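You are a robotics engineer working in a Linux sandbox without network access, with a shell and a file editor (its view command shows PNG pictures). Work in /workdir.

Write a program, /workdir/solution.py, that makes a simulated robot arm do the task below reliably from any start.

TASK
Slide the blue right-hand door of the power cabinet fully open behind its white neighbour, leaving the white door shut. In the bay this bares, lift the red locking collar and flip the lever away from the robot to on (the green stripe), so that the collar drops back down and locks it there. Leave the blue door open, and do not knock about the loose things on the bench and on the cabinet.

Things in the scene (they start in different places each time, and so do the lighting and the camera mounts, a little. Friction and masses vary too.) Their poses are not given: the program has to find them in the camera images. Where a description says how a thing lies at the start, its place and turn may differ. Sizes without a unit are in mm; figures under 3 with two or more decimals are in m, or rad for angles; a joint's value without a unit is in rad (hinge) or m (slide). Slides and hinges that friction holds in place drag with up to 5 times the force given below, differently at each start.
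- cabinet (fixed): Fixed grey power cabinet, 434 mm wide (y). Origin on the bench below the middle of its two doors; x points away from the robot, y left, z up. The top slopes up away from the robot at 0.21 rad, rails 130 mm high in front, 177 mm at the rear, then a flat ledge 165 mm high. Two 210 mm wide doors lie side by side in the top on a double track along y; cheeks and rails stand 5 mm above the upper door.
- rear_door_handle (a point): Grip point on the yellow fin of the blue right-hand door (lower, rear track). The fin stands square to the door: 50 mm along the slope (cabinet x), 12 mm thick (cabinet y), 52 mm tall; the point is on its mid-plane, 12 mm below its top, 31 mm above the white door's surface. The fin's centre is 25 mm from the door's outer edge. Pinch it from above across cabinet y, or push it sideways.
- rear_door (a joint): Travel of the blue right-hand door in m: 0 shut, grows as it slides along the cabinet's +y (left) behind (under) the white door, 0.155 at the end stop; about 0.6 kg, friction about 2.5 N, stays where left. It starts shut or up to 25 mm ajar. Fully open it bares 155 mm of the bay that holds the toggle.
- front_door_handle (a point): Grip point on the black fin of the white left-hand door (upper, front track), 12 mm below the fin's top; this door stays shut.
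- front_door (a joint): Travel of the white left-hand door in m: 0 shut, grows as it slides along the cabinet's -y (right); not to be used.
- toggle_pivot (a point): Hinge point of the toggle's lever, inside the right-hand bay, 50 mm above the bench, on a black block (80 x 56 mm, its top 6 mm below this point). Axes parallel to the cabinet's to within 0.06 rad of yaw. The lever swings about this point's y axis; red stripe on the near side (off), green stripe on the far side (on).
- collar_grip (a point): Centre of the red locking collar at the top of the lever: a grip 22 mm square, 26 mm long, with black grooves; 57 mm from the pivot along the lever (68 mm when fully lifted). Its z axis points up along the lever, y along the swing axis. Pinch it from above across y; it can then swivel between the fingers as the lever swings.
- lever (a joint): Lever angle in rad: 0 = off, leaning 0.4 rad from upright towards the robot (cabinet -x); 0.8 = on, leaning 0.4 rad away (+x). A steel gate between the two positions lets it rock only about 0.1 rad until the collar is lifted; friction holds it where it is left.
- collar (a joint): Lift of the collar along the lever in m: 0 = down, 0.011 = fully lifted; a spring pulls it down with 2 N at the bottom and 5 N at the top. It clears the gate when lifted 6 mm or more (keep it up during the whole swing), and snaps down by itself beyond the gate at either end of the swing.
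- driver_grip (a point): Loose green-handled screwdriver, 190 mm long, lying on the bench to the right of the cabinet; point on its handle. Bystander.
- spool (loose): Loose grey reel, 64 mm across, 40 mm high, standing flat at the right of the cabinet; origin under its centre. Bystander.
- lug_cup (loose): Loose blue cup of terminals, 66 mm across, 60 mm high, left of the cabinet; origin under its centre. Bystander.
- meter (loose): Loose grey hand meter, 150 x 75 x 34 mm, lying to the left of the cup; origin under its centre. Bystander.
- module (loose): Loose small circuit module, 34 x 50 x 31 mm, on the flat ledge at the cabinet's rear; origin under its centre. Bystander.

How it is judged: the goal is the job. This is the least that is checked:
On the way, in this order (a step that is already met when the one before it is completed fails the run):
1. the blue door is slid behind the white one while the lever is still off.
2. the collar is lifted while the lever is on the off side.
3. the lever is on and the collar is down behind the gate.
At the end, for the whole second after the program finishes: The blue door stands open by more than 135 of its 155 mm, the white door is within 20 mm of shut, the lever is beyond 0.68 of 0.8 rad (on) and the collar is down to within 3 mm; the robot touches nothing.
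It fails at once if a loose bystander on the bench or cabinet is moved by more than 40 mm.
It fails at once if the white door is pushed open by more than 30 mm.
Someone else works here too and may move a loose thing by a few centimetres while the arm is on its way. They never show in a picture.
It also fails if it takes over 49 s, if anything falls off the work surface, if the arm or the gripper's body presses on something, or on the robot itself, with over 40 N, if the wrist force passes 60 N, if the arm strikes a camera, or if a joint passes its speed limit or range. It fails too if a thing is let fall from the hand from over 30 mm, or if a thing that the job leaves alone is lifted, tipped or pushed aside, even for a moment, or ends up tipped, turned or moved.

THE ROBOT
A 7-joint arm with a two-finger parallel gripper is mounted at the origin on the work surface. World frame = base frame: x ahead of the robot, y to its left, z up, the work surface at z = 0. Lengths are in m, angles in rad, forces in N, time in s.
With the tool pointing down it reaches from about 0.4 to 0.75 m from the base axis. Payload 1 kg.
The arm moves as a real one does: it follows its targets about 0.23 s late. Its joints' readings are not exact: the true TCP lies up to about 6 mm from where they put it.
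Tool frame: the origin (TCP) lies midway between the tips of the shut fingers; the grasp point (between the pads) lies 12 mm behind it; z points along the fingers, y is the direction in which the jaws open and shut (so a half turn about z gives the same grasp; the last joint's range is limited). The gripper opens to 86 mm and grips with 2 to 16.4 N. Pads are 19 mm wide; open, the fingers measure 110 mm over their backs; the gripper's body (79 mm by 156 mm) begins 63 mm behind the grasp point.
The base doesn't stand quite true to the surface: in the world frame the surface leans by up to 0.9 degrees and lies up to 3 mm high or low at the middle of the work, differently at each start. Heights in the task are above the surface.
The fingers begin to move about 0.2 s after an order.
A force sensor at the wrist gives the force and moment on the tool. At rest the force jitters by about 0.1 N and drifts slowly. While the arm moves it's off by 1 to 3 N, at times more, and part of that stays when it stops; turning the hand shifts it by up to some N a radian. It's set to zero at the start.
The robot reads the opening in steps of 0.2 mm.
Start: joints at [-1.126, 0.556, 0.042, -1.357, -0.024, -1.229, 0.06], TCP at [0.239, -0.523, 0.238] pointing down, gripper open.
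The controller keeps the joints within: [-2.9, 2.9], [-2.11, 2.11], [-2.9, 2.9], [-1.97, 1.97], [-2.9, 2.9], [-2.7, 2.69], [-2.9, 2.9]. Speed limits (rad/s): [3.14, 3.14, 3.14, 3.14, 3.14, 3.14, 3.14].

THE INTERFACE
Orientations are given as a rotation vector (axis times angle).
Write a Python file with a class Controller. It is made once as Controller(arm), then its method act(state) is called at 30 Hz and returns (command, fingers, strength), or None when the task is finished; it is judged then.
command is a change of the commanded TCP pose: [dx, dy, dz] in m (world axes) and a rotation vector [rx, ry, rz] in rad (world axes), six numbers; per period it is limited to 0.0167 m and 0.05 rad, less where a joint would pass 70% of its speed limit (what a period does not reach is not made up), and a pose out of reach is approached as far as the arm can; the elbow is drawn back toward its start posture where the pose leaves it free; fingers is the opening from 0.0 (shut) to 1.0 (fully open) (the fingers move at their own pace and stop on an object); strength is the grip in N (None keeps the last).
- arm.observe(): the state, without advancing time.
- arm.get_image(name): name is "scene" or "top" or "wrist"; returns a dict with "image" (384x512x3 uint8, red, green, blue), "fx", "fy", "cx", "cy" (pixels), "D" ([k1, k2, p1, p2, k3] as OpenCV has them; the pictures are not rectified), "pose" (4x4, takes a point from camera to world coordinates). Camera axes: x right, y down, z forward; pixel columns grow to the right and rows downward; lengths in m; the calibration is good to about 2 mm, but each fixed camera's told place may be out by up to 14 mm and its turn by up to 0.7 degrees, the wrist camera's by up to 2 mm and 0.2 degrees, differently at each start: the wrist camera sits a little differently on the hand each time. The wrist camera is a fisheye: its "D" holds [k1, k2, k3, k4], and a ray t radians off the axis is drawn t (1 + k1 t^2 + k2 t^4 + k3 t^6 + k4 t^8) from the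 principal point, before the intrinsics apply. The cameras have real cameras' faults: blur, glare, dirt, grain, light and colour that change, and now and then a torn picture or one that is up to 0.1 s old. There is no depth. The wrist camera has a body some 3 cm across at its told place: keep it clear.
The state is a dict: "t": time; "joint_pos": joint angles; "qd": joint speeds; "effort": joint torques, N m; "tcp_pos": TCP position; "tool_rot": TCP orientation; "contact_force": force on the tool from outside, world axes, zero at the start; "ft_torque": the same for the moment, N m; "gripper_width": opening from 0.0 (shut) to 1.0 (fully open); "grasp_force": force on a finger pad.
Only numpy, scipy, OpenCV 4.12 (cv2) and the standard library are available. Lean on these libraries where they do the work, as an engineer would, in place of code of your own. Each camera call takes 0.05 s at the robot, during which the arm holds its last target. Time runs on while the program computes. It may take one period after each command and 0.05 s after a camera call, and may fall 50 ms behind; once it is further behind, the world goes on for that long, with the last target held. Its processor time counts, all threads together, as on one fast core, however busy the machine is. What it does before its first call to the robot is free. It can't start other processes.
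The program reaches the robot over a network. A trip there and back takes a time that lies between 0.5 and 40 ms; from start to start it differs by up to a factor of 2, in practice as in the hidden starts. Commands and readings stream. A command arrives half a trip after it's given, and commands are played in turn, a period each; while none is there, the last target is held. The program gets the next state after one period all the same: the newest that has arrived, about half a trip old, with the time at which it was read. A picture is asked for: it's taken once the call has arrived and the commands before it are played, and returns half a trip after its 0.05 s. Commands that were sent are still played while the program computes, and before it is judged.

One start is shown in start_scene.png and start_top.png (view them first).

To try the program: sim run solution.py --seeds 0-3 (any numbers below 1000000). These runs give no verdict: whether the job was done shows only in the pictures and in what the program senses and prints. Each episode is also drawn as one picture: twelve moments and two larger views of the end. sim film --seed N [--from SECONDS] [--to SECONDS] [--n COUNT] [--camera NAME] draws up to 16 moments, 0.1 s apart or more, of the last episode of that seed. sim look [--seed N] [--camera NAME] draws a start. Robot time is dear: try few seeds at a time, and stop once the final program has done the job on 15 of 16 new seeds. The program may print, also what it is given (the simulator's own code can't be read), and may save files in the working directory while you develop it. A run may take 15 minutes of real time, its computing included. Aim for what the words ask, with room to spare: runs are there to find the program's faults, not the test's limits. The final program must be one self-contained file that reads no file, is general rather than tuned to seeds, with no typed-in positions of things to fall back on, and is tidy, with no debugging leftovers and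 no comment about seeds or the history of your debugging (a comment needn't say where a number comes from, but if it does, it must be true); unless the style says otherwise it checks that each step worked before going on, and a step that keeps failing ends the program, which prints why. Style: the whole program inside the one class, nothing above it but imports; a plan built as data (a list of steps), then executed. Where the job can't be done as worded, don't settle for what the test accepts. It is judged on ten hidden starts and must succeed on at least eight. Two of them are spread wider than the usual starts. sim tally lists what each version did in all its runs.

```bash
cd /workdir; ls -la; sim --help; nproc; python3 -c "import cv2, scipy, numpy; print(cv2.__version__, scipy.__version__, numpy.__version__)"; python3 -c "import matplotlib"
```

View /workdir/start_scene.png

View /workdir/start_top.png

```text
total 852
drwxr-xr-x  3 agent agent   4096 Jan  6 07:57 .
drwxr-xr-x 23 root  root    4096 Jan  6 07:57 ..
drwxr-xr-x  2 agent agent   4096 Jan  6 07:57 pics
-rw-r--r--  1 agent agent 485412 Jan  1  1970 start_scene.png
-rw-r--r--  1 agent agent 368836 Jan  1  1970 start_top.png
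usage: sim [-h] {run,look,film,tally} ...

positional arguments:
  {run,look,film,tally}

options:
  -h, --help            show this help message and exit
4
4.12.0 1.16.1 2.3.5
Traceback (most recent call last):
  File "<string>", line 1, in <module>
    import matplotlib
ModuleNotFoundError: No module named 'matplotlib'
```

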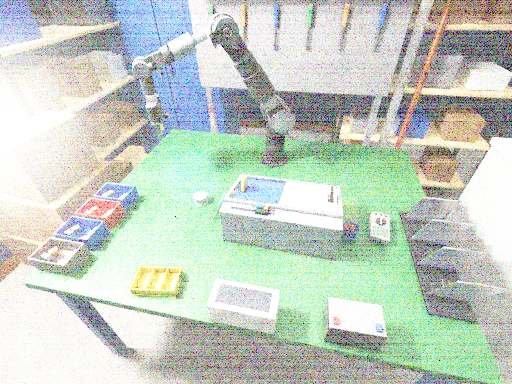

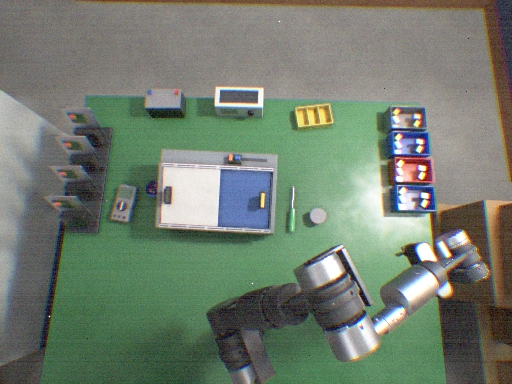

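```bash
cd /workdir; for c in run look film tally; do sim $c --help; done; ls pics; sim tally
```

```text
usage: sim run [-h] [--seeds SEEDS] [--film] program

positional arguments:
  program

options:
  -h, --help     show this help message and exit
  --seeds SEEDS
  --film
usage: sim look [-h] [--seed SEED] [--camera CAMERA]

options:
  -h, --help       show this help message and exit
  --seed SEED
  --camera CAMERA
usage: sim film [-h] [--seed SEED] [--from START] [--to STOP] [--n N]
                [--camera CAMERA]

options:
  -h, --help       show this help message and exit
  --seed SEED
  --from START
  --to STOP
  --n N
  --camera CAMERA
usage: sim tally [-h] [program]

positional arguments:
  program

options:
  -h, --help  show this help message and exit
no runs yet
```

```bash
cd /workdir; for s in 0 1 2 3 4 5; do sim look --seed $s --camera top; done; sim look --seed 0 --camera wrist; sim look --seed 0; ls pics
```

```text
picture: /workdir/pics/look_1.png
picture: /workdir/pics/look_2.png
picture: /workdir/pics/look_3.png
picture: /workdir/pics/look_4.png
picture: /workdir/pics/look_5.png
picture: /workdir/pics/look_6.png
picture: /workdir/pics/look_7.png
picture: /workdir/pics/look_8.png
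look_1.png
look_2.png
look_3.png
look_4.png
look_5.png
look_6.png
look_7.png
look_8.png
```

```bash
cd /workdir; python3 -c "
import cv2,numpy as np
ims=[cv2.imread(f'pics/look_{i}.png') for i in range(1,9)]
print([i.shape for i in ims])
ims=[cv2.resize(i,(512,384)) for i in ims]
cv2.imwrite('m.png',np.vstack([np.hstack(ims[:3]),np.hstack(ims[3:6]),np.hstack(ims[6:]+[ims[0]*0])]))"
```

View /workdir/m.png

```text
[(384, 512, 3), (384, 512, 3), (384, 512, 3), (384, 512, 3), (384, 512, 3), (384, 512, 3), (384, 512, 3), (384, 512, 3)]
```

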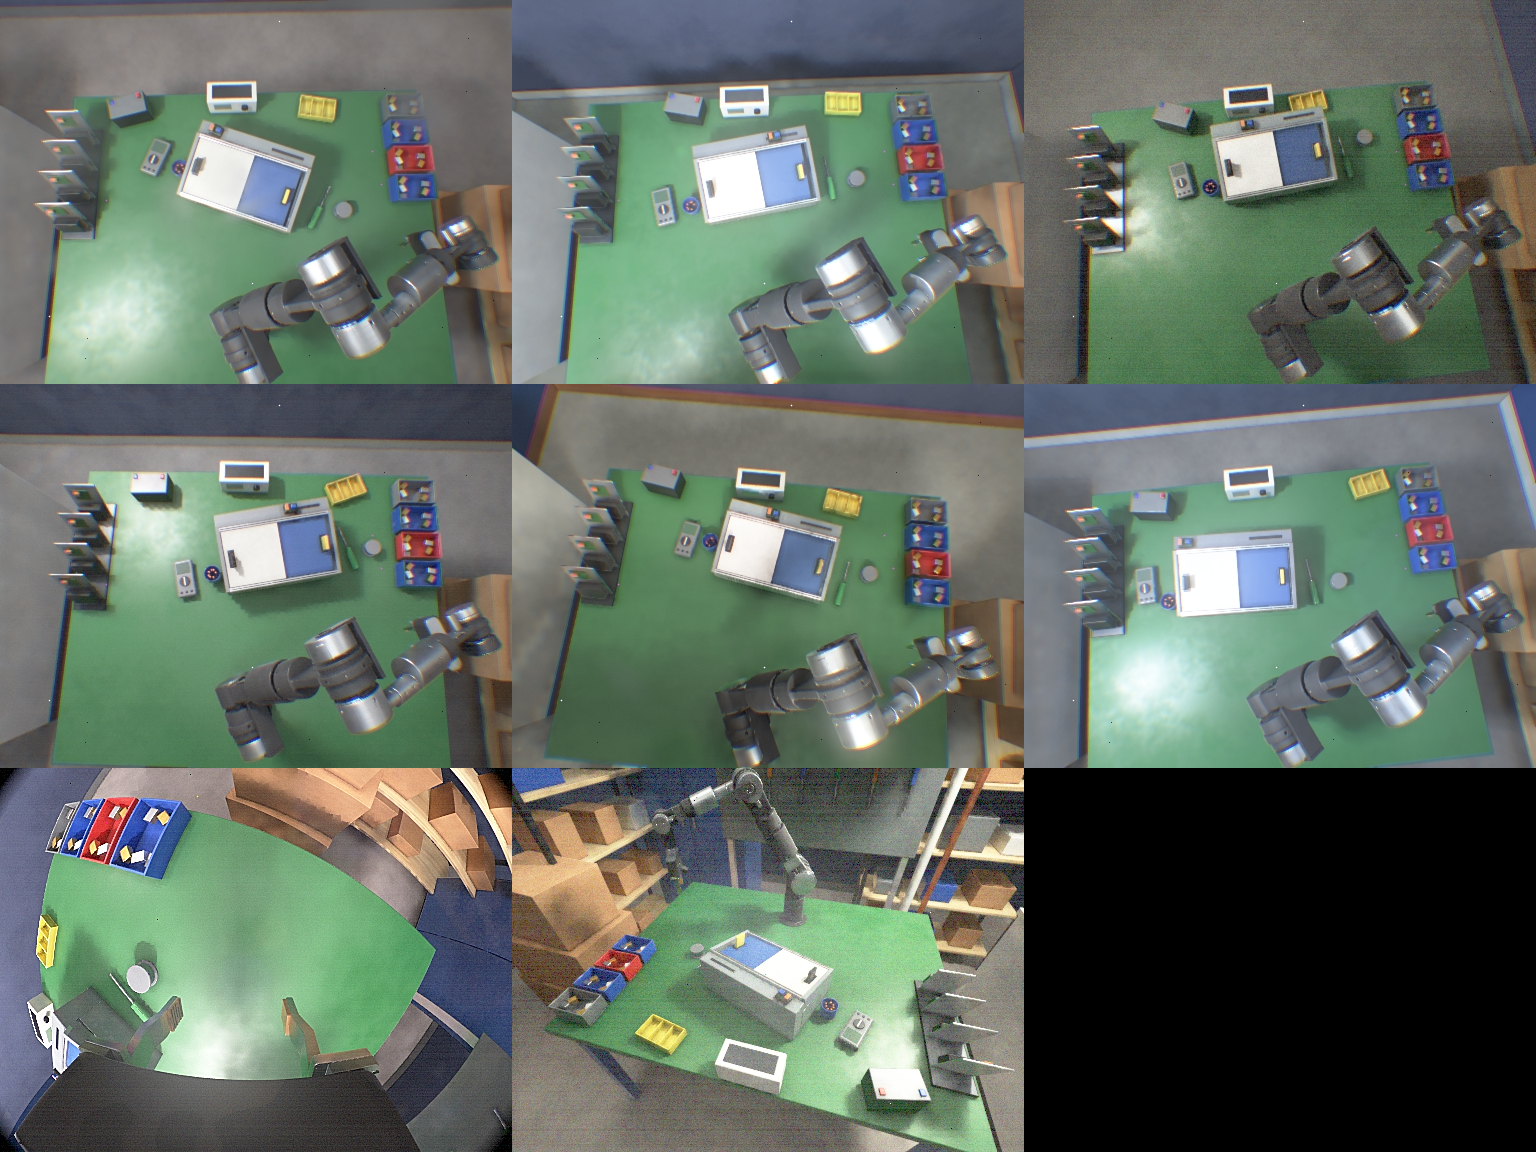

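```bash
cd /workdir; mkdir -p d; cat > probe.py <<'E'
import numpy as np, pickle, time
class Controller:
    def __init__(s, arm):
        s.arm=arm
    def act(s, st):
        np.set_printoptions(precision=4,suppress=True)
        print(st)
        out={}
        for n in ['top','scene','wrist']:
            im=s.arm.get_image(n); out[n]=im
            print(n,{k:v for k,v in im.items() if k!='image'})
        out['st']=st
        pickle.dump(out,open('/workdir/d/probe.pkl','wb'))
        return None
E
sim run probe.py --seeds 0; ls d pics
```

```text
seed 0: ran (1.47 s)
  peaks (forces smoothed over 0.04 s; joint_speed as a share of its limit): {'wrist_N': 1.55, 'joint_speed': 0.01}
  printed:
    {'t': 0.0, 'joint_pos': array([-1.1263,  0.5668,  0.0439, -1.3664, -0.0212, -1.2295,  0.0603]), 'qd': array([-0.004 ,  0.0092, -0.0004, -0.0064,  0.0015,  0.002 ,  0.0005]), 'effort': array([ -0.1859, -29.4389,  -1.7681,   8.9997,  -0.6363,  -0.0849,
             0.0336]), 'tcp_pos': array([ 0.238 , -0.5184,  0.2289]), 'tool_rot': array([-2.6319,  1.6908,  0.0252]), 'contact_force': array([0., 0., 0.]), 'ft_torque': array([-0.0028, -0.0018, -0.0043]), 'grasp_force': 0.0, 'gripper_width': 0.9992518120177694}
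    top {'fx': 313.048, 'fy': 312.59200000000004, 'cx': 253.23600000000002, 'cy': 189.60399999999998, 'D': array([-0.0538,  0.0624,  0.0001,  0.0006, -0.0206]), 'pose': array([[-0.0315, -0.9789,  0.2021,  0.2663],
           [-0.9994,  0.0331,  0.0045, -0.0344],
           [-0.0111, -0.2019, -0.9794,  1.2489],
           [ 0.    ,  0.    ,  0.    ,  1.    ]])}
    scene {'fx': 265.7422222222222, 'fy': 265.7422222222222, 'cx': 255.5, 'cy': 191.5, 'D': array([ 0.001 , -0.0002,  0.    ,  0.    ,  0.    ]), 'pose': array([[-0.2596,  0.6567, -0.7081,  1.2491],
           [ 0.9655,  0.1924, -0.1755,  0.1804],
           [ 0.0209, -0.7292, -0.684 ,  0.8747],
           [ 0.    ,  0.    ,  0.    ,  1.    ]])}
    wrist {'fx': 197.3504, 'fy': 197.34400000000002, 'cx': 255.1832, 'cy': 199.40400000000002, 'D': array([-0.0226,  0.0027, -0.0017, -0.    ]), 'pose': array([[-0.9096, -0.3957, -0.1266,  0.2519],
           [-0.4155,  0.8651,  0.2809, -0.6012],
           [-0.0016,  0.3081, -0.9513,  0.3743],
           [ 0.    ,  0.    ,  0.    ,  1.    ]])}
1 run
d:
probe.pkl

pics:
look_1.png
look_2.png
look_3.png
look_4.png
look_5.png
look_6.png
look_7.png
look_8.png
```

```bash
cd /workdir; cat > t1.py <<'E'
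import pickle,cv2,numpy as np
from scipy.spatial.transform import Rotation as R
np.set_printoptions(precision=4,suppress=True)
d=pickle.load(open('d/probe.pkl','rb'))
st=d['st'];T=np.eye(4);T[:3,:3]=R.from_rotvec(st['tool_rot']).as_matrix();T[:3,3]=st['tcp_pos']
print(np.linalg.inv(T)@d['wrist']['pose'])
def proj(c,P):
    Q=(P-c['pose'][:3,3])@c['pose'][:3,:3]
    K=np.array([[c['fx'],0,c['cx']],[0,c['fy'],c['cy']],[0,0,1]])
    return cv2.projectPoints(Q.reshape(-1,1,3),np.zeros(3),np.zeros(3),K,c['D'])[0].reshape(P.shape[:-1]+(2,)).astype('f4')
X,Y=np.meshgrid(np.arange(.95,.25,-.001),np.arange(.45,-.45,-.001),indexing='ij')
o=[]
for n in['top','scene']:
    m=proj(d[n],np.stack([X,Y,X*0+.15],-1))
    o.append(cv2.remap(d[n]['image'],m,None,cv2.INTER_CUBIC)[...,::-1])
cv2.imwrite('m.png',np.hstack(o))
E
python3 t1.py
```

View /workdir/m.png

```text
[[-0.0003 -0.9575 -0.2883  0.0781]
 [ 1.     -0.0005  0.0007  0.0214]
 [-0.0009 -0.2883  0.9575 -0.1471]
 [ 0.      0.      0.      1.    ]]
```

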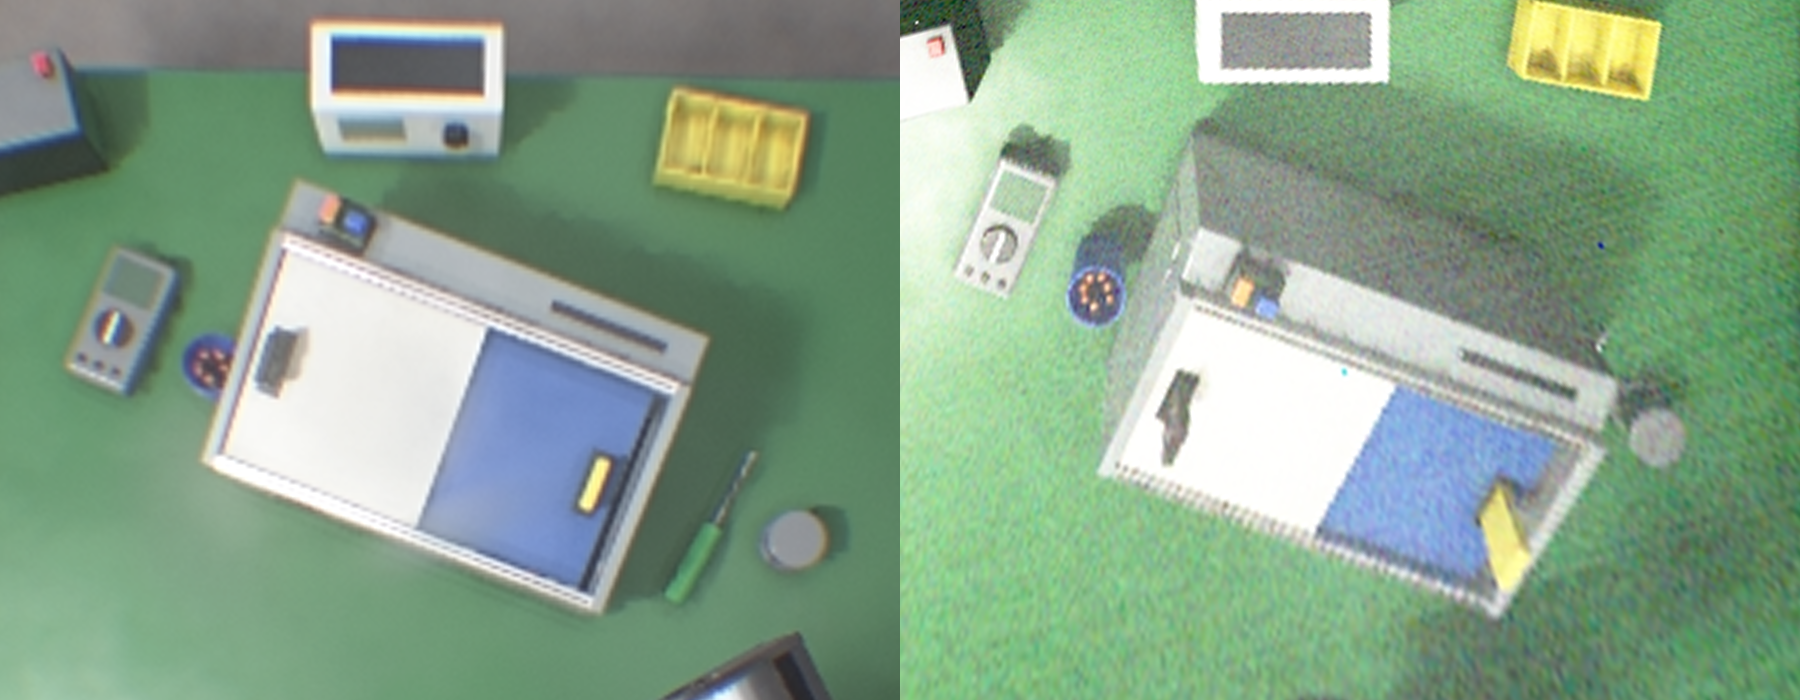

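```bash
cd /workdir; cat > ex1.py <<'E'
import numpy as np, pickle, cv2, glob
from scipy.spatial.transform import Rotation as R
class Controller:
    def __init__(s, arm):
        s.arm=arm; s.gen=None; s.log=[]; s.shots=[]; s.f=1.0; s.N=None
    def act(s, st):
        s.st=st; s.log.append((st, None if s.gen is None else s.p.copy()))
        if s.gen is None:
            s.p=st['tcp_pos'].copy(); s.r=R.from_rotvec(st['tool_rot']); s.gen=s.main()
        c=next(s.gen,None)
        if c is None:
            n=len(glob.glob('/workdir/d/ex*.pkl'))
            pickle.dump((s.shots,s.log,s.info),open(f'/workdir/d/ex{n}.pkl','wb')); print('saved',n)
            return None
        return c,s.f,s.N
    def snap(s,n):
        c=s.arm.get_image(n); c['name']=n; c['st']=s.st; s.shots.append(c); return c
    def proj(s,c,P):
        Q=(P-c['pose'][:3,3])@c['pose'][:3,:3]
        K=np.array([[c['fx'],0,c['cx']],[0,c['fy'],c['cy']],[0,0,1]])
        return cv2.projectPoints(Q.reshape(-1,1,3),np.zeros(3),np.zeros(3),K,c['D'])[0].reshape(P.shape[:-1]+(2,)).astype('f4')
    def coarse(s,c):
        g=.005
        X,Y=np.meshgrid(np.arange(.2,.95,g),np.arange(-.5,.5,g),indexing='ij')
        im=cv2.remap(cv2.GaussianBlur(c['image'],(0,0),1),s.proj(c,np.stack([X,Y,X*0+.145],-1)),None,cv2.INTER_LINEAR).astype('f4')
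        r,gg,b=im.transpose(2,0,1)
        blue=np.clip((b-np.maximum(r,gg))/(b+10)/.15,0,1); white=im.min(2)/np.percentile(im.min(2),99)
        u,v=np.meshgrid(np.arange(-55,56)*g,np.arange(-55,56)*g,indexing='ij')
        best=(-9,)
        for a in np.arange(-.7,.7,.025):
            x=u*np.cos(a)+v*np.sin(a); y=-u*np.sin(a)+v*np.cos(a)
            kb=((abs(x)<.1)&(y<0)&(y>-.2)).astype('f4'); kw=((abs(x)<.1)&(y>0)&(y<.2)).astype('f4')
            sc=cv2.filter2D(blue-.5*white,-1,kb/kb.sum())+cv2.filter2D(white-blue,-1,kw/kw.sum())
            i=np.unravel_index(sc.argmax(),sc.shape)
            if sc[i]>best[0]: best=(sc[i],X[i],Y[i],a)
        return best
    def move(s,p,r,v=.25,w=1.):
        p0,r0=s.p.copy(),s.r; d=(r*r0.inv()).as_rotvec()
        n=int(max(np.linalg.norm(p-p0)/v,np.linalg.norm(d)/w,.3)*1.5*30)
        for i in range(1,n+1):
            t=i/n; t=t*t*(3-2*t)
            pn=p0+(p-p0)*t; rn=R.from_rotvec(d*t)*r0
            c=np.r_[pn-s.p,(rn*s.r.inv()).as_rotvec()]; s.p,s.r=pn,rn
            yield c
    def wait(s,t):
        for i in range(int(t*30)): yield np.zeros(6)
    def main(s):
        np.set_printoptions(precision=4,suppress=True)
        s.snap('scene')
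        sc,x,y,a=s.coarse(s.snap('top')); print(sc,x,y,a); s.info=(x,y,a)
        C=R.from_euler('z',a); o=np.array([x,y,0]); down=R.from_euler('x',np.pi)
        yield from s.move(s.p+[0,0,.07],s.r)
        for q,t in [((-.04,-.12,.30),0),((-.04,-.10,.25),-.21),((-.02,-.19,.24),-.21),((-.04,-.03,.24),-.21)]:
            yield from s.move(o+C.apply(q),C*R.from_euler('y',t)*down)
            yield from s.wait(.7)
            print(s.st['t'],s.st['tcp_pos']-s.p,(R.from_rotvec(s.st['tool_rot'])*s.r.inv()).as_rotvec(),s.st['joint_pos'],s.st['contact_force'])
            s.snap('wrist'); s.f=.5
E
sim run ex1.py --seeds 0,2
```

```text
seed 0: ran (9.81 s, 0.19 s of it while the program computed)
  peaks (forces smoothed over 0.04 s; joint_speed as a share of its limit): {'wrist_N': 2.55, 'joint_speed': 0.33}
  printed:
    1.5935359 0.5300000000000002 4.440892098500626e-16 -0.34999999999999964
    4.2417 [ 0.0006 -0.0051  0.0096] [-0.0102 -0.0185 -0.0013] [-0.2892  0.2356  0.1521 -1.6317 -0.0451 -1.2575  0.2232] [-0.8831 -0.4056  1.0656]
    5.4333 [ 0.0009 -0.0052  0.01  ] [-0.0098 -0.0184 -0.0023] [-0.1083  0.188   0.0195 -1.8853 -0.0878 -0.8479  0.3132] [-0.8197 -0.3714  0.7597]
    6.725 [ 0.0002 -0.005   0.0096] [-0.0092 -0.0186 -0.0023] [-0.2649  0.243  -0.0676 -1.8419  0.0118 -0.8268  0.0164] [-0.5493 -0.2471  1.0148]
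    8.45 [ 0.0008 -0.0048  0.0097] [-0.0105 -0.0189  0.    ] [ 0.1235  0.2571 -0.0638 -1.838  -0.1064 -0.8388  0.476 ] [-1.2025 -0.5181  0.9426]
    saved 1
seed 2: ran (10.03 s, 0.17 s of it while the program computed)
  peaks (forces smoothed over 0.04 s; joint_speed as a share of its limit): {'wrist_N': 1.62, 'joint_speed': 0.36}
  printed:
    1.5759523 0.6250000000000004 -0.03499999999999959 0.10000000000000075
    4.45 [ 0.0004 -0.004   0.0031] [-0.0018 -0.0089 -0.0007] [-0.3807  0.5724  0.2876 -1.1317 -0.156  -1.4487 -0.2186] [0.1569 0.3751 0.1825]
    5.65 [ 0.0007 -0.004   0.0031] [-0.001  -0.0082 -0.0012] [-0.3377  0.4724  0.166  -1.4608 -0.0162 -1.0046 -0.2893] [-0.1268  0.3414 -0.0174]
    6.95 [ 0.0011 -0.0025  0.0032] [-0.0009 -0.0096  0.0022] [-0.4541  0.5994  0.1683 -1.2688 -0.007  -1.0788 -0.424 ] [0.0385 0.2837 0.0941]
    8.675 [ 0.0002 -0.0051  0.0032] [-0.0035 -0.0086 -0.002 ] [-0.1497  0.4545  0.0667 -1.5279  0.0094 -0.9449 -0.1961] [0.2903 0.1457 0.1429]
    saved 0
seed 0 drawn, picture: /workdir/pics/film_3_0.png
seed 2 drawn, picture: /workdir/pics/film_3_2.png
2 run
```

```bash
cd /workdir; cat > show.py <<'E'
import pickle,cv2,numpy as np,sys
ims=[]
for n in sys.argv[2:]:
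    sh=pickle.load(open(f'd/ex{n}.pkl','rb'))[0]
    ims+=[c['image'][...,::-1] for c in sh if c['name']=='wrist']
k=int(sys.argv[1])
while len(ims)%k: ims.append(ims[0]*0)
m=np.vstack([np.hstack(ims[i:i+k]) for i in range(0,len(ims),k)])
if k==2: m=cv2.resize(m,None,fx=1.8,fy=1.8,interpolation=cv2.INTER_CUBIC)
cv2.imwrite('m.png',m)
E
python3 show.py 2 1; cp m.png m1.png; python3 show.py 2 0
```

View /workdir/m1.png

View /workdir/m.png

View /workdir/pics/film_3_0.png

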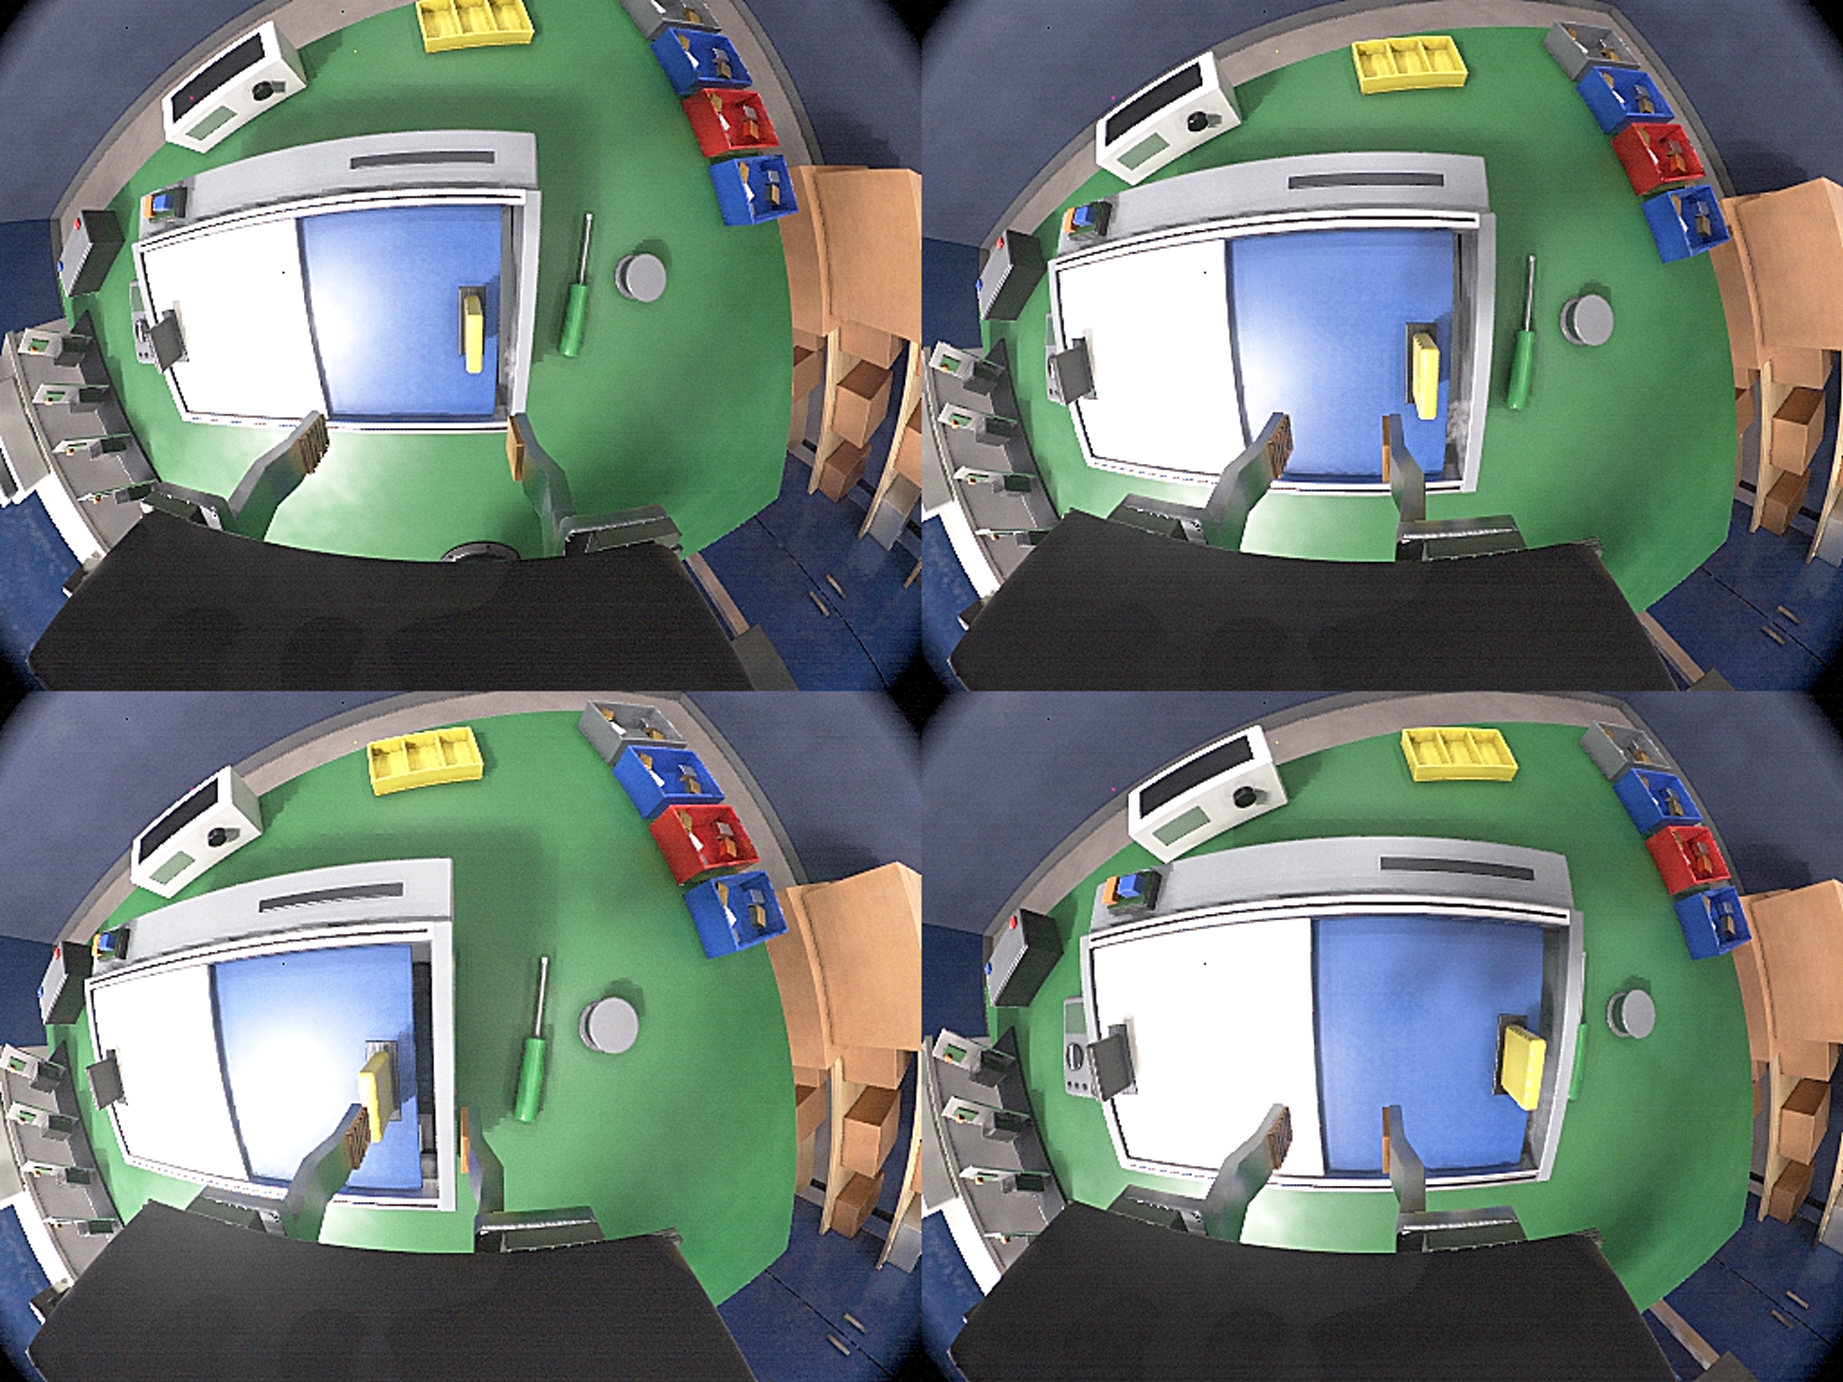

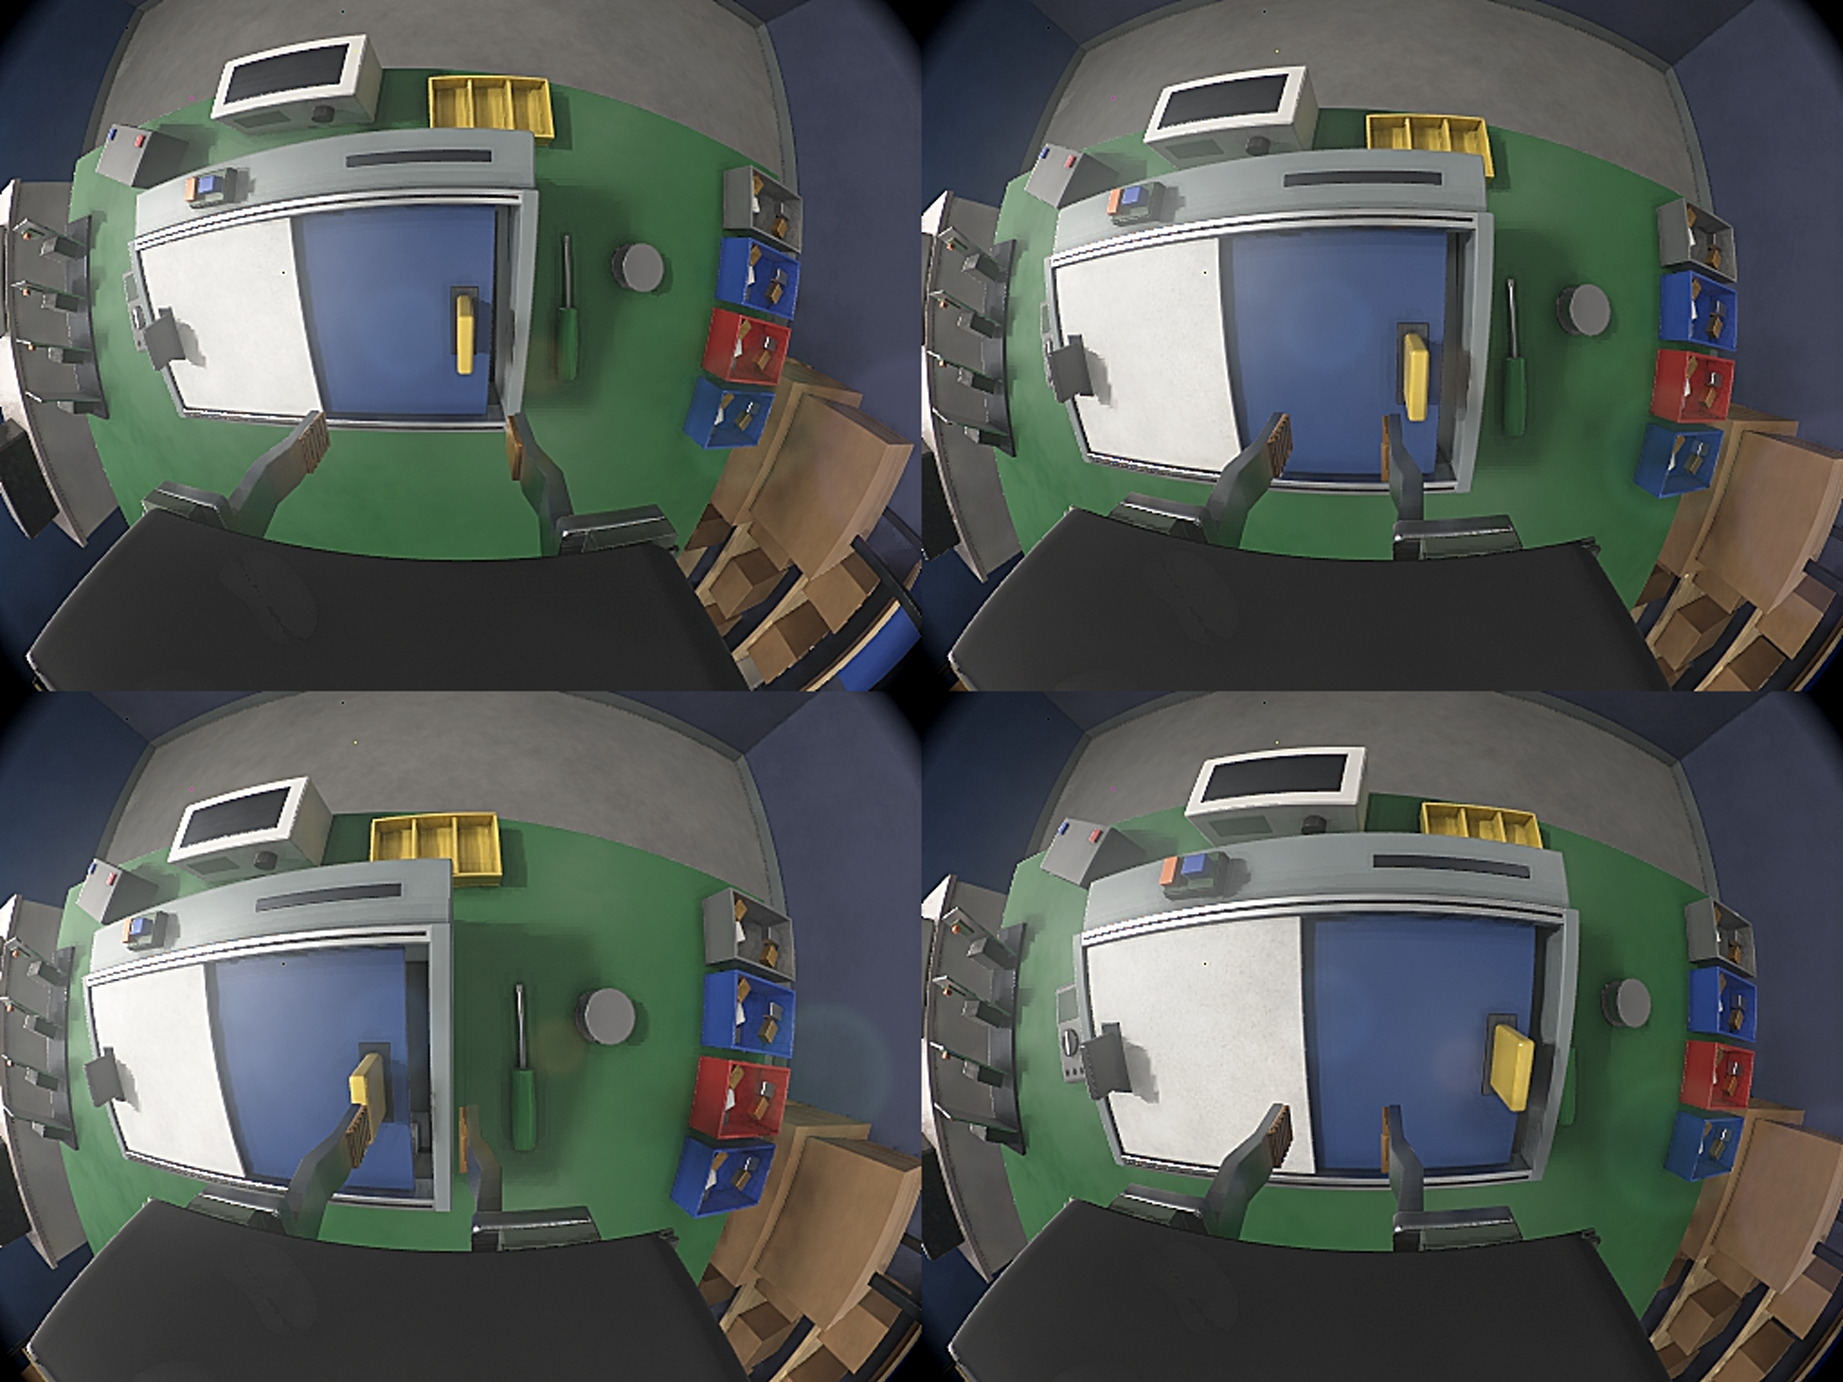

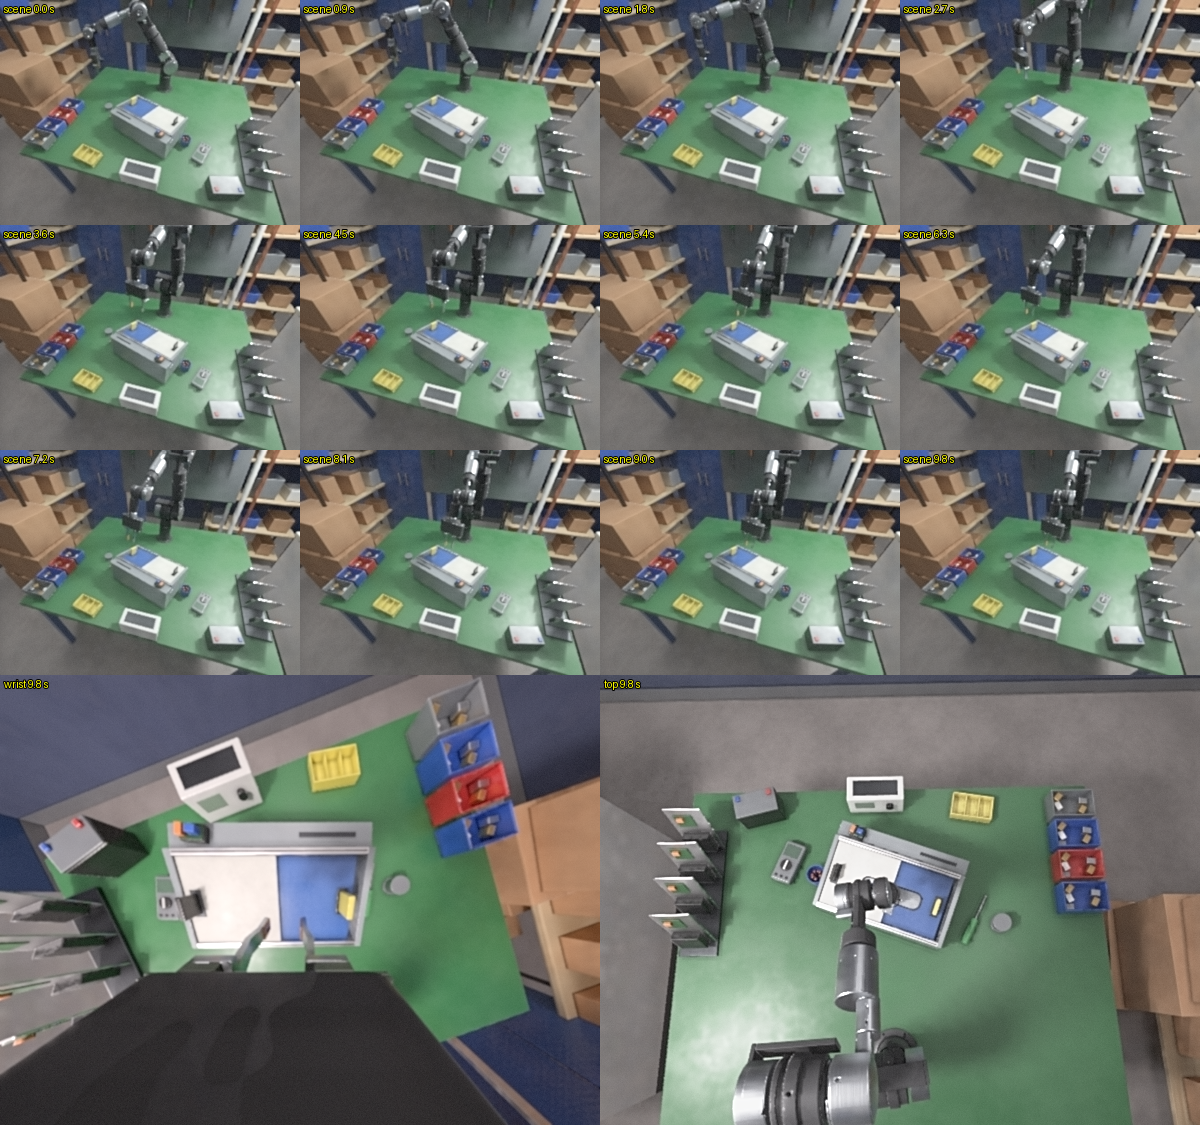

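```bash
cd /workdir; cat > t2.py <<'E'
import pickle,cv2,numpy as np
from scipy.spatial.transform import Rotation as R
np.set_printoptions(precision=4,suppress=True)
def proj(c,P):
    Q=(P-c['pose'][:3,3])@c['pose'][:3,:3]
    K=np.array([[c['fx'],0,c['cx']],[0,c['fy'],c['cy']],[0,0,1]])
    return cv2.fisheye.projectPoints(Q.reshape(-1,1,3),np.zeros(3),np.zeros(3),K,c['D'])[0].reshape(P.shape[:-1]+(2,)).astype('f4')
if __name__=='__main__':
  rows=[]
  for n in (0,1):
    sh,log,(x,y,a)=pickle.load(open(f'd/ex{n}.pkl','rb'))
    U,V=np.meshgrid(np.arange(.2,-.15,-.0005),np.arange(.03,-.25,-.0005),indexing='ij')
    P=np.stack([U*np.cos(.21),V,.1535+U*np.sin(.21)],-1)@R.from_euler('z',a).as_matrix().T+[x,y,0]
    rows.append(np.hstack([cv2.remap(c['image'],proj(c,P),None,cv2.INTER_CUBIC)[...,::-1] for c in sh[3:]]))
  cv2.imwrite('m.png',np.vstack(rows))
E
python3 t2.py
```

View /workdir/m.png

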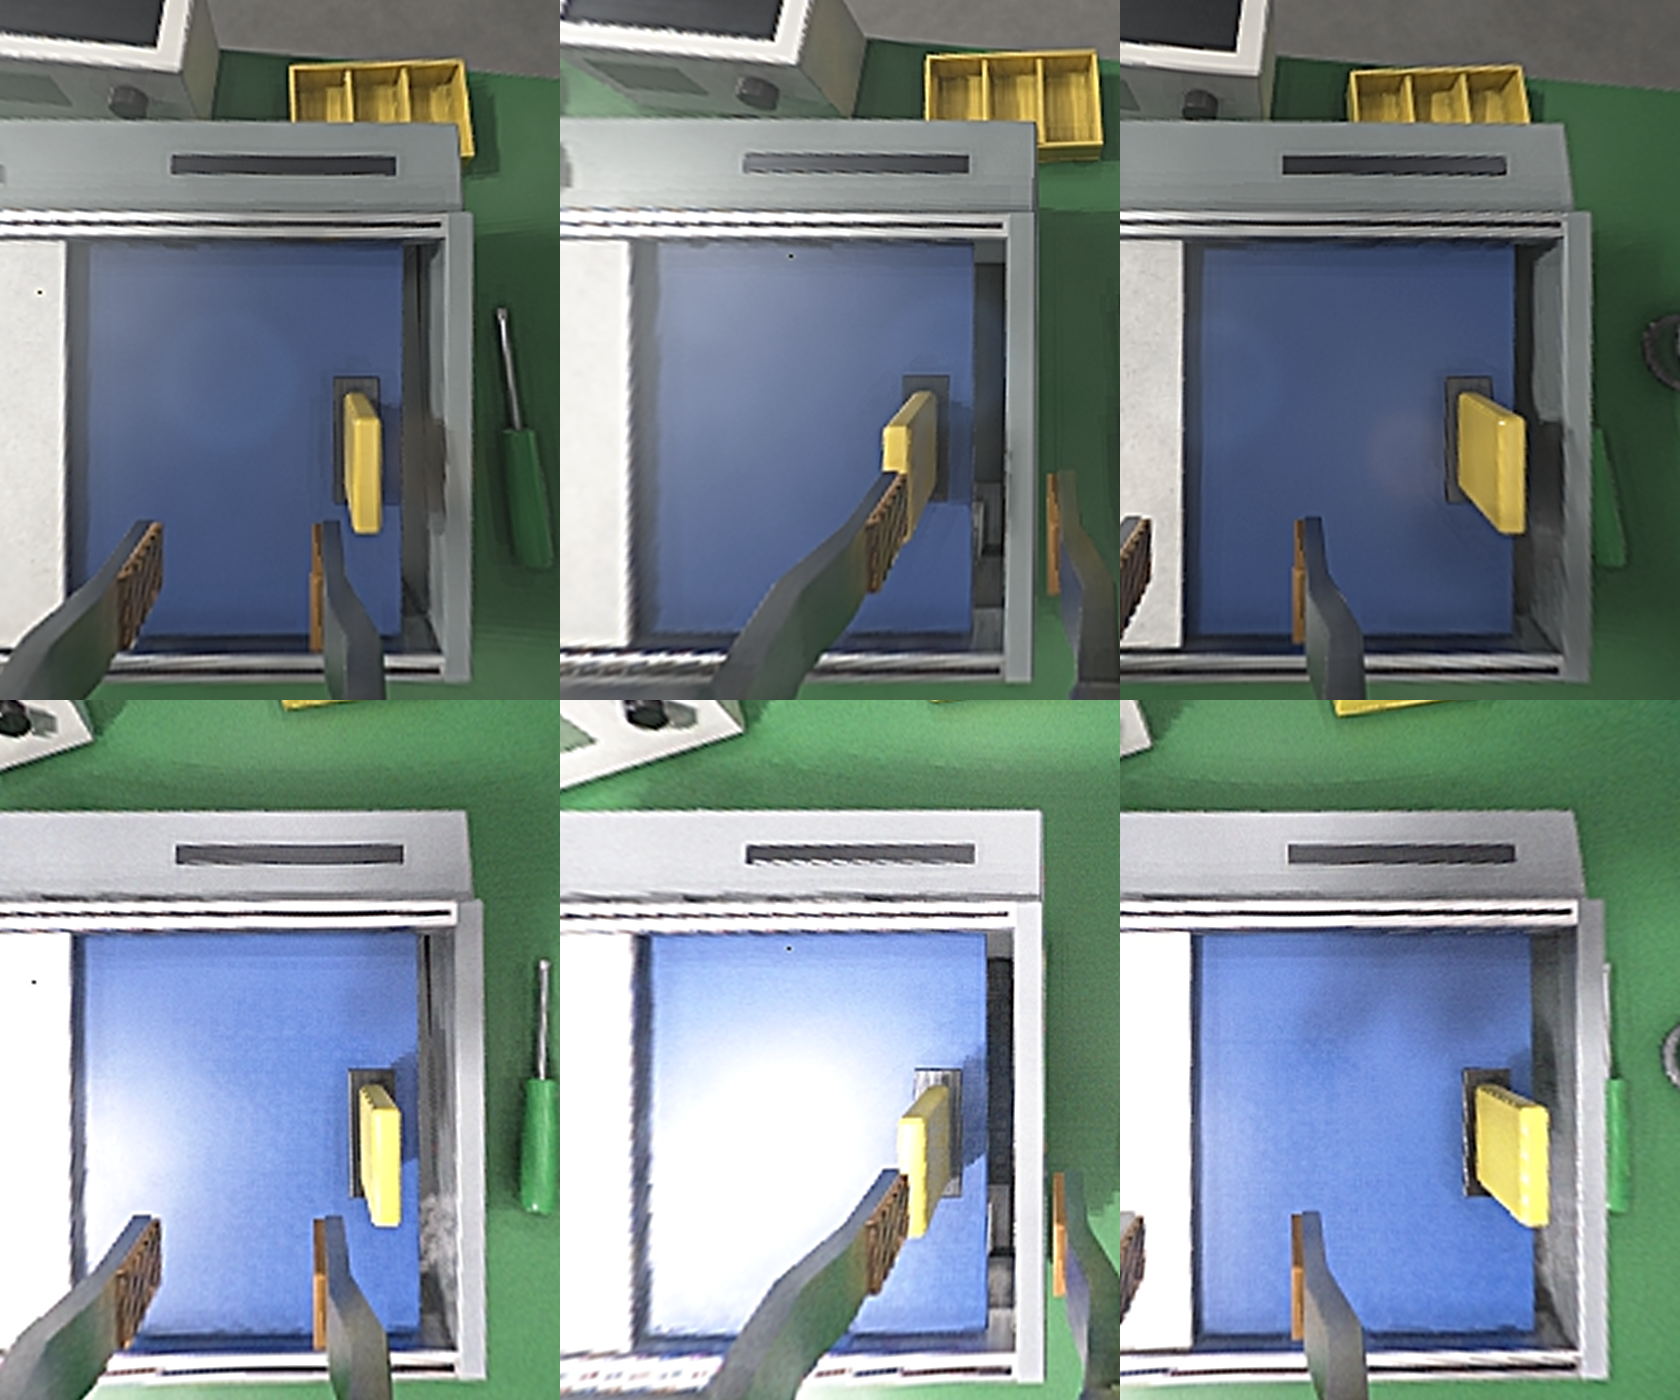

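```bash
cd /workdir; cat > t3.py <<'E'
from t2 import *
from scipy.optimize import least_squares
from scipy.ndimage import map_coordinates, gaussian_filter1d
S=.21
def top(u,y,n=0): 
    u,y,n=np.broadcast_arrays(u,y,n)
    return np.stack([u*np.cos(S)-n*np.sin(S),y,.1535+u*np.sin(S)+n*np.cos(S)],-1)
def world(q,P): return P@R.from_euler('z',q[3]).as_matrix().T+q[:3]
def green(im):
    r,g,b=cv2.GaussianBlur(im.astype('f4'),(0,0),.7).transpose(2,0,1)
    return (g-(r+b)/2)/(g+20)
def edges(g):
    t=np.linspace(0,1,30)
    return [(top(-g[0],-.2+.4*t),top(-1,0)-top(0,0)),(top(-.1+.2*t,-g[1]),np.array([0,-1,0.])),(top(-.1+.2*t,g[1]),np.array([0,1,0.])),
      (np.stack([g[2]+0*t,-.2+.4*t,.165+0*t],-1),np.array([1.,0,0]))]
def fit(shots,q,g,free=False,draw=None):
    G=[green(c['image']) for c in shots]
    for rng in (.035,.012,.006):
        obs=[]
        for c,gi in zip(shots,G):
            for k,(P,nrm) in enumerate(edges(g)):
                s=np.arange(-rng,rng,.0005)
                W=world(q,P[:,None]+s[None,:,None]*nrm)
                px=proj(c,W); pr=cv2.remap(gi,px,None,cv2.INTER_LINEAR)
                d=gaussian_filter1d(pr,3,axis=1,order=1,mode='nearest'); j=d.argmax(1); i=np.arange(len(j))
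                ok=d[i,j]>.008
                ray=W[i,j]-c['pose'][:3,3]
                obs.append((c,k,ok,ray/np.linalg.norm(ray,axis=1)[:,None],px[i,j]))
        def res(v):
            E=edges(v[4:] if free else g); out=[]
            for c,k,ok,ray,_ in obs:
                A,B=world(v[:4],E[k][0][[0,-1]])-c['pose'][:3,3]
                n=np.cross(A,B); out.append(ray[ok]@n/np.linalg.norm(n)*c['fx'])
            return np.concatenate(out)
        r=least_squares(res,np.r_[q,g] if free else q,loss='cauchy',f_scale=max(rng*150,.7),x_scale=.01)
        q=r.x[:4]
        if free:g=r.x[4:]
    print(r.x,len(r.fun),(abs(r.fun)<1).sum(),np.median(abs(r.fun)))
    if draw is not None:
        for c in shots:
            im=cv2.resize(c['image'][...,::-1],None,fx=1.2,fy=1.2)
            for cc,k,ok,ray,px in obs:
                if cc is c:
                    for p in px[ok]: cv2.circle(im,tuple(((p+.5)*1.2-.5).round().astype(int)),1,(0,0,255),-1)
            draw.append(im)
    return q,g
def yellow(im):
    r,g,b=im.astype('f4').transpose(2,0,1)
    return (np.minimum(r,g)-b)/(r+20)
if __name__=='__main__':
  D=[]
  for n in (0,1):
    sh,log,(x,y,a)=pickle.load(open(f'd/ex{n}.pkl','rb'))
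    W=sh[2:]
    q,g=fit(W,np.array([x,y,0,a]),np.array([.117,.217,.175]),True,D)
    for c in W: fit([c],np.array([x,y,0,a]),g)
  cv2.imwrite('m.png',np.vstack([np.hstack(D[:3]),np.hstack(D[4:7])]))
E
python3 t3.py
```

View /workdir/m.png

```text
[ 0.6146 -0.0225 -0.0064  0.0987  0.1345  0.2217  0.1599] 291 289 0.21485833785108793
[ 0.6145 -0.0224 -0.0061  0.0981] 80 80 0.17622495598939897
[ 0.6145 -0.0221 -0.0064  0.0992] 75 74 0.0231964563738223
[ 0.6143 -0.0228 -0.0062  0.0973] 62 62 0.2838770565420986
[ 0.6147 -0.0231 -0.0066  0.0998] 75 74 0.1123881738562044
[ 0.5192  0.0122 -0.0005 -0.3432  0.1264  0.2199  0.1672] 372 354 0.2415354377646139
[ 0.5194  0.0124  0.     -0.3442] 89 89 0.12132376517434248
[ 0.5192  0.0125 -0.0005 -0.3413] 95 93 0.19402611002288186
[ 0.5178  0.0124  0.0007 -0.3441] 93 90 0.25217259005756737
[ 0.5196  0.0114 -0.001  -0.3443] 97 94 0.21140996909815943
```

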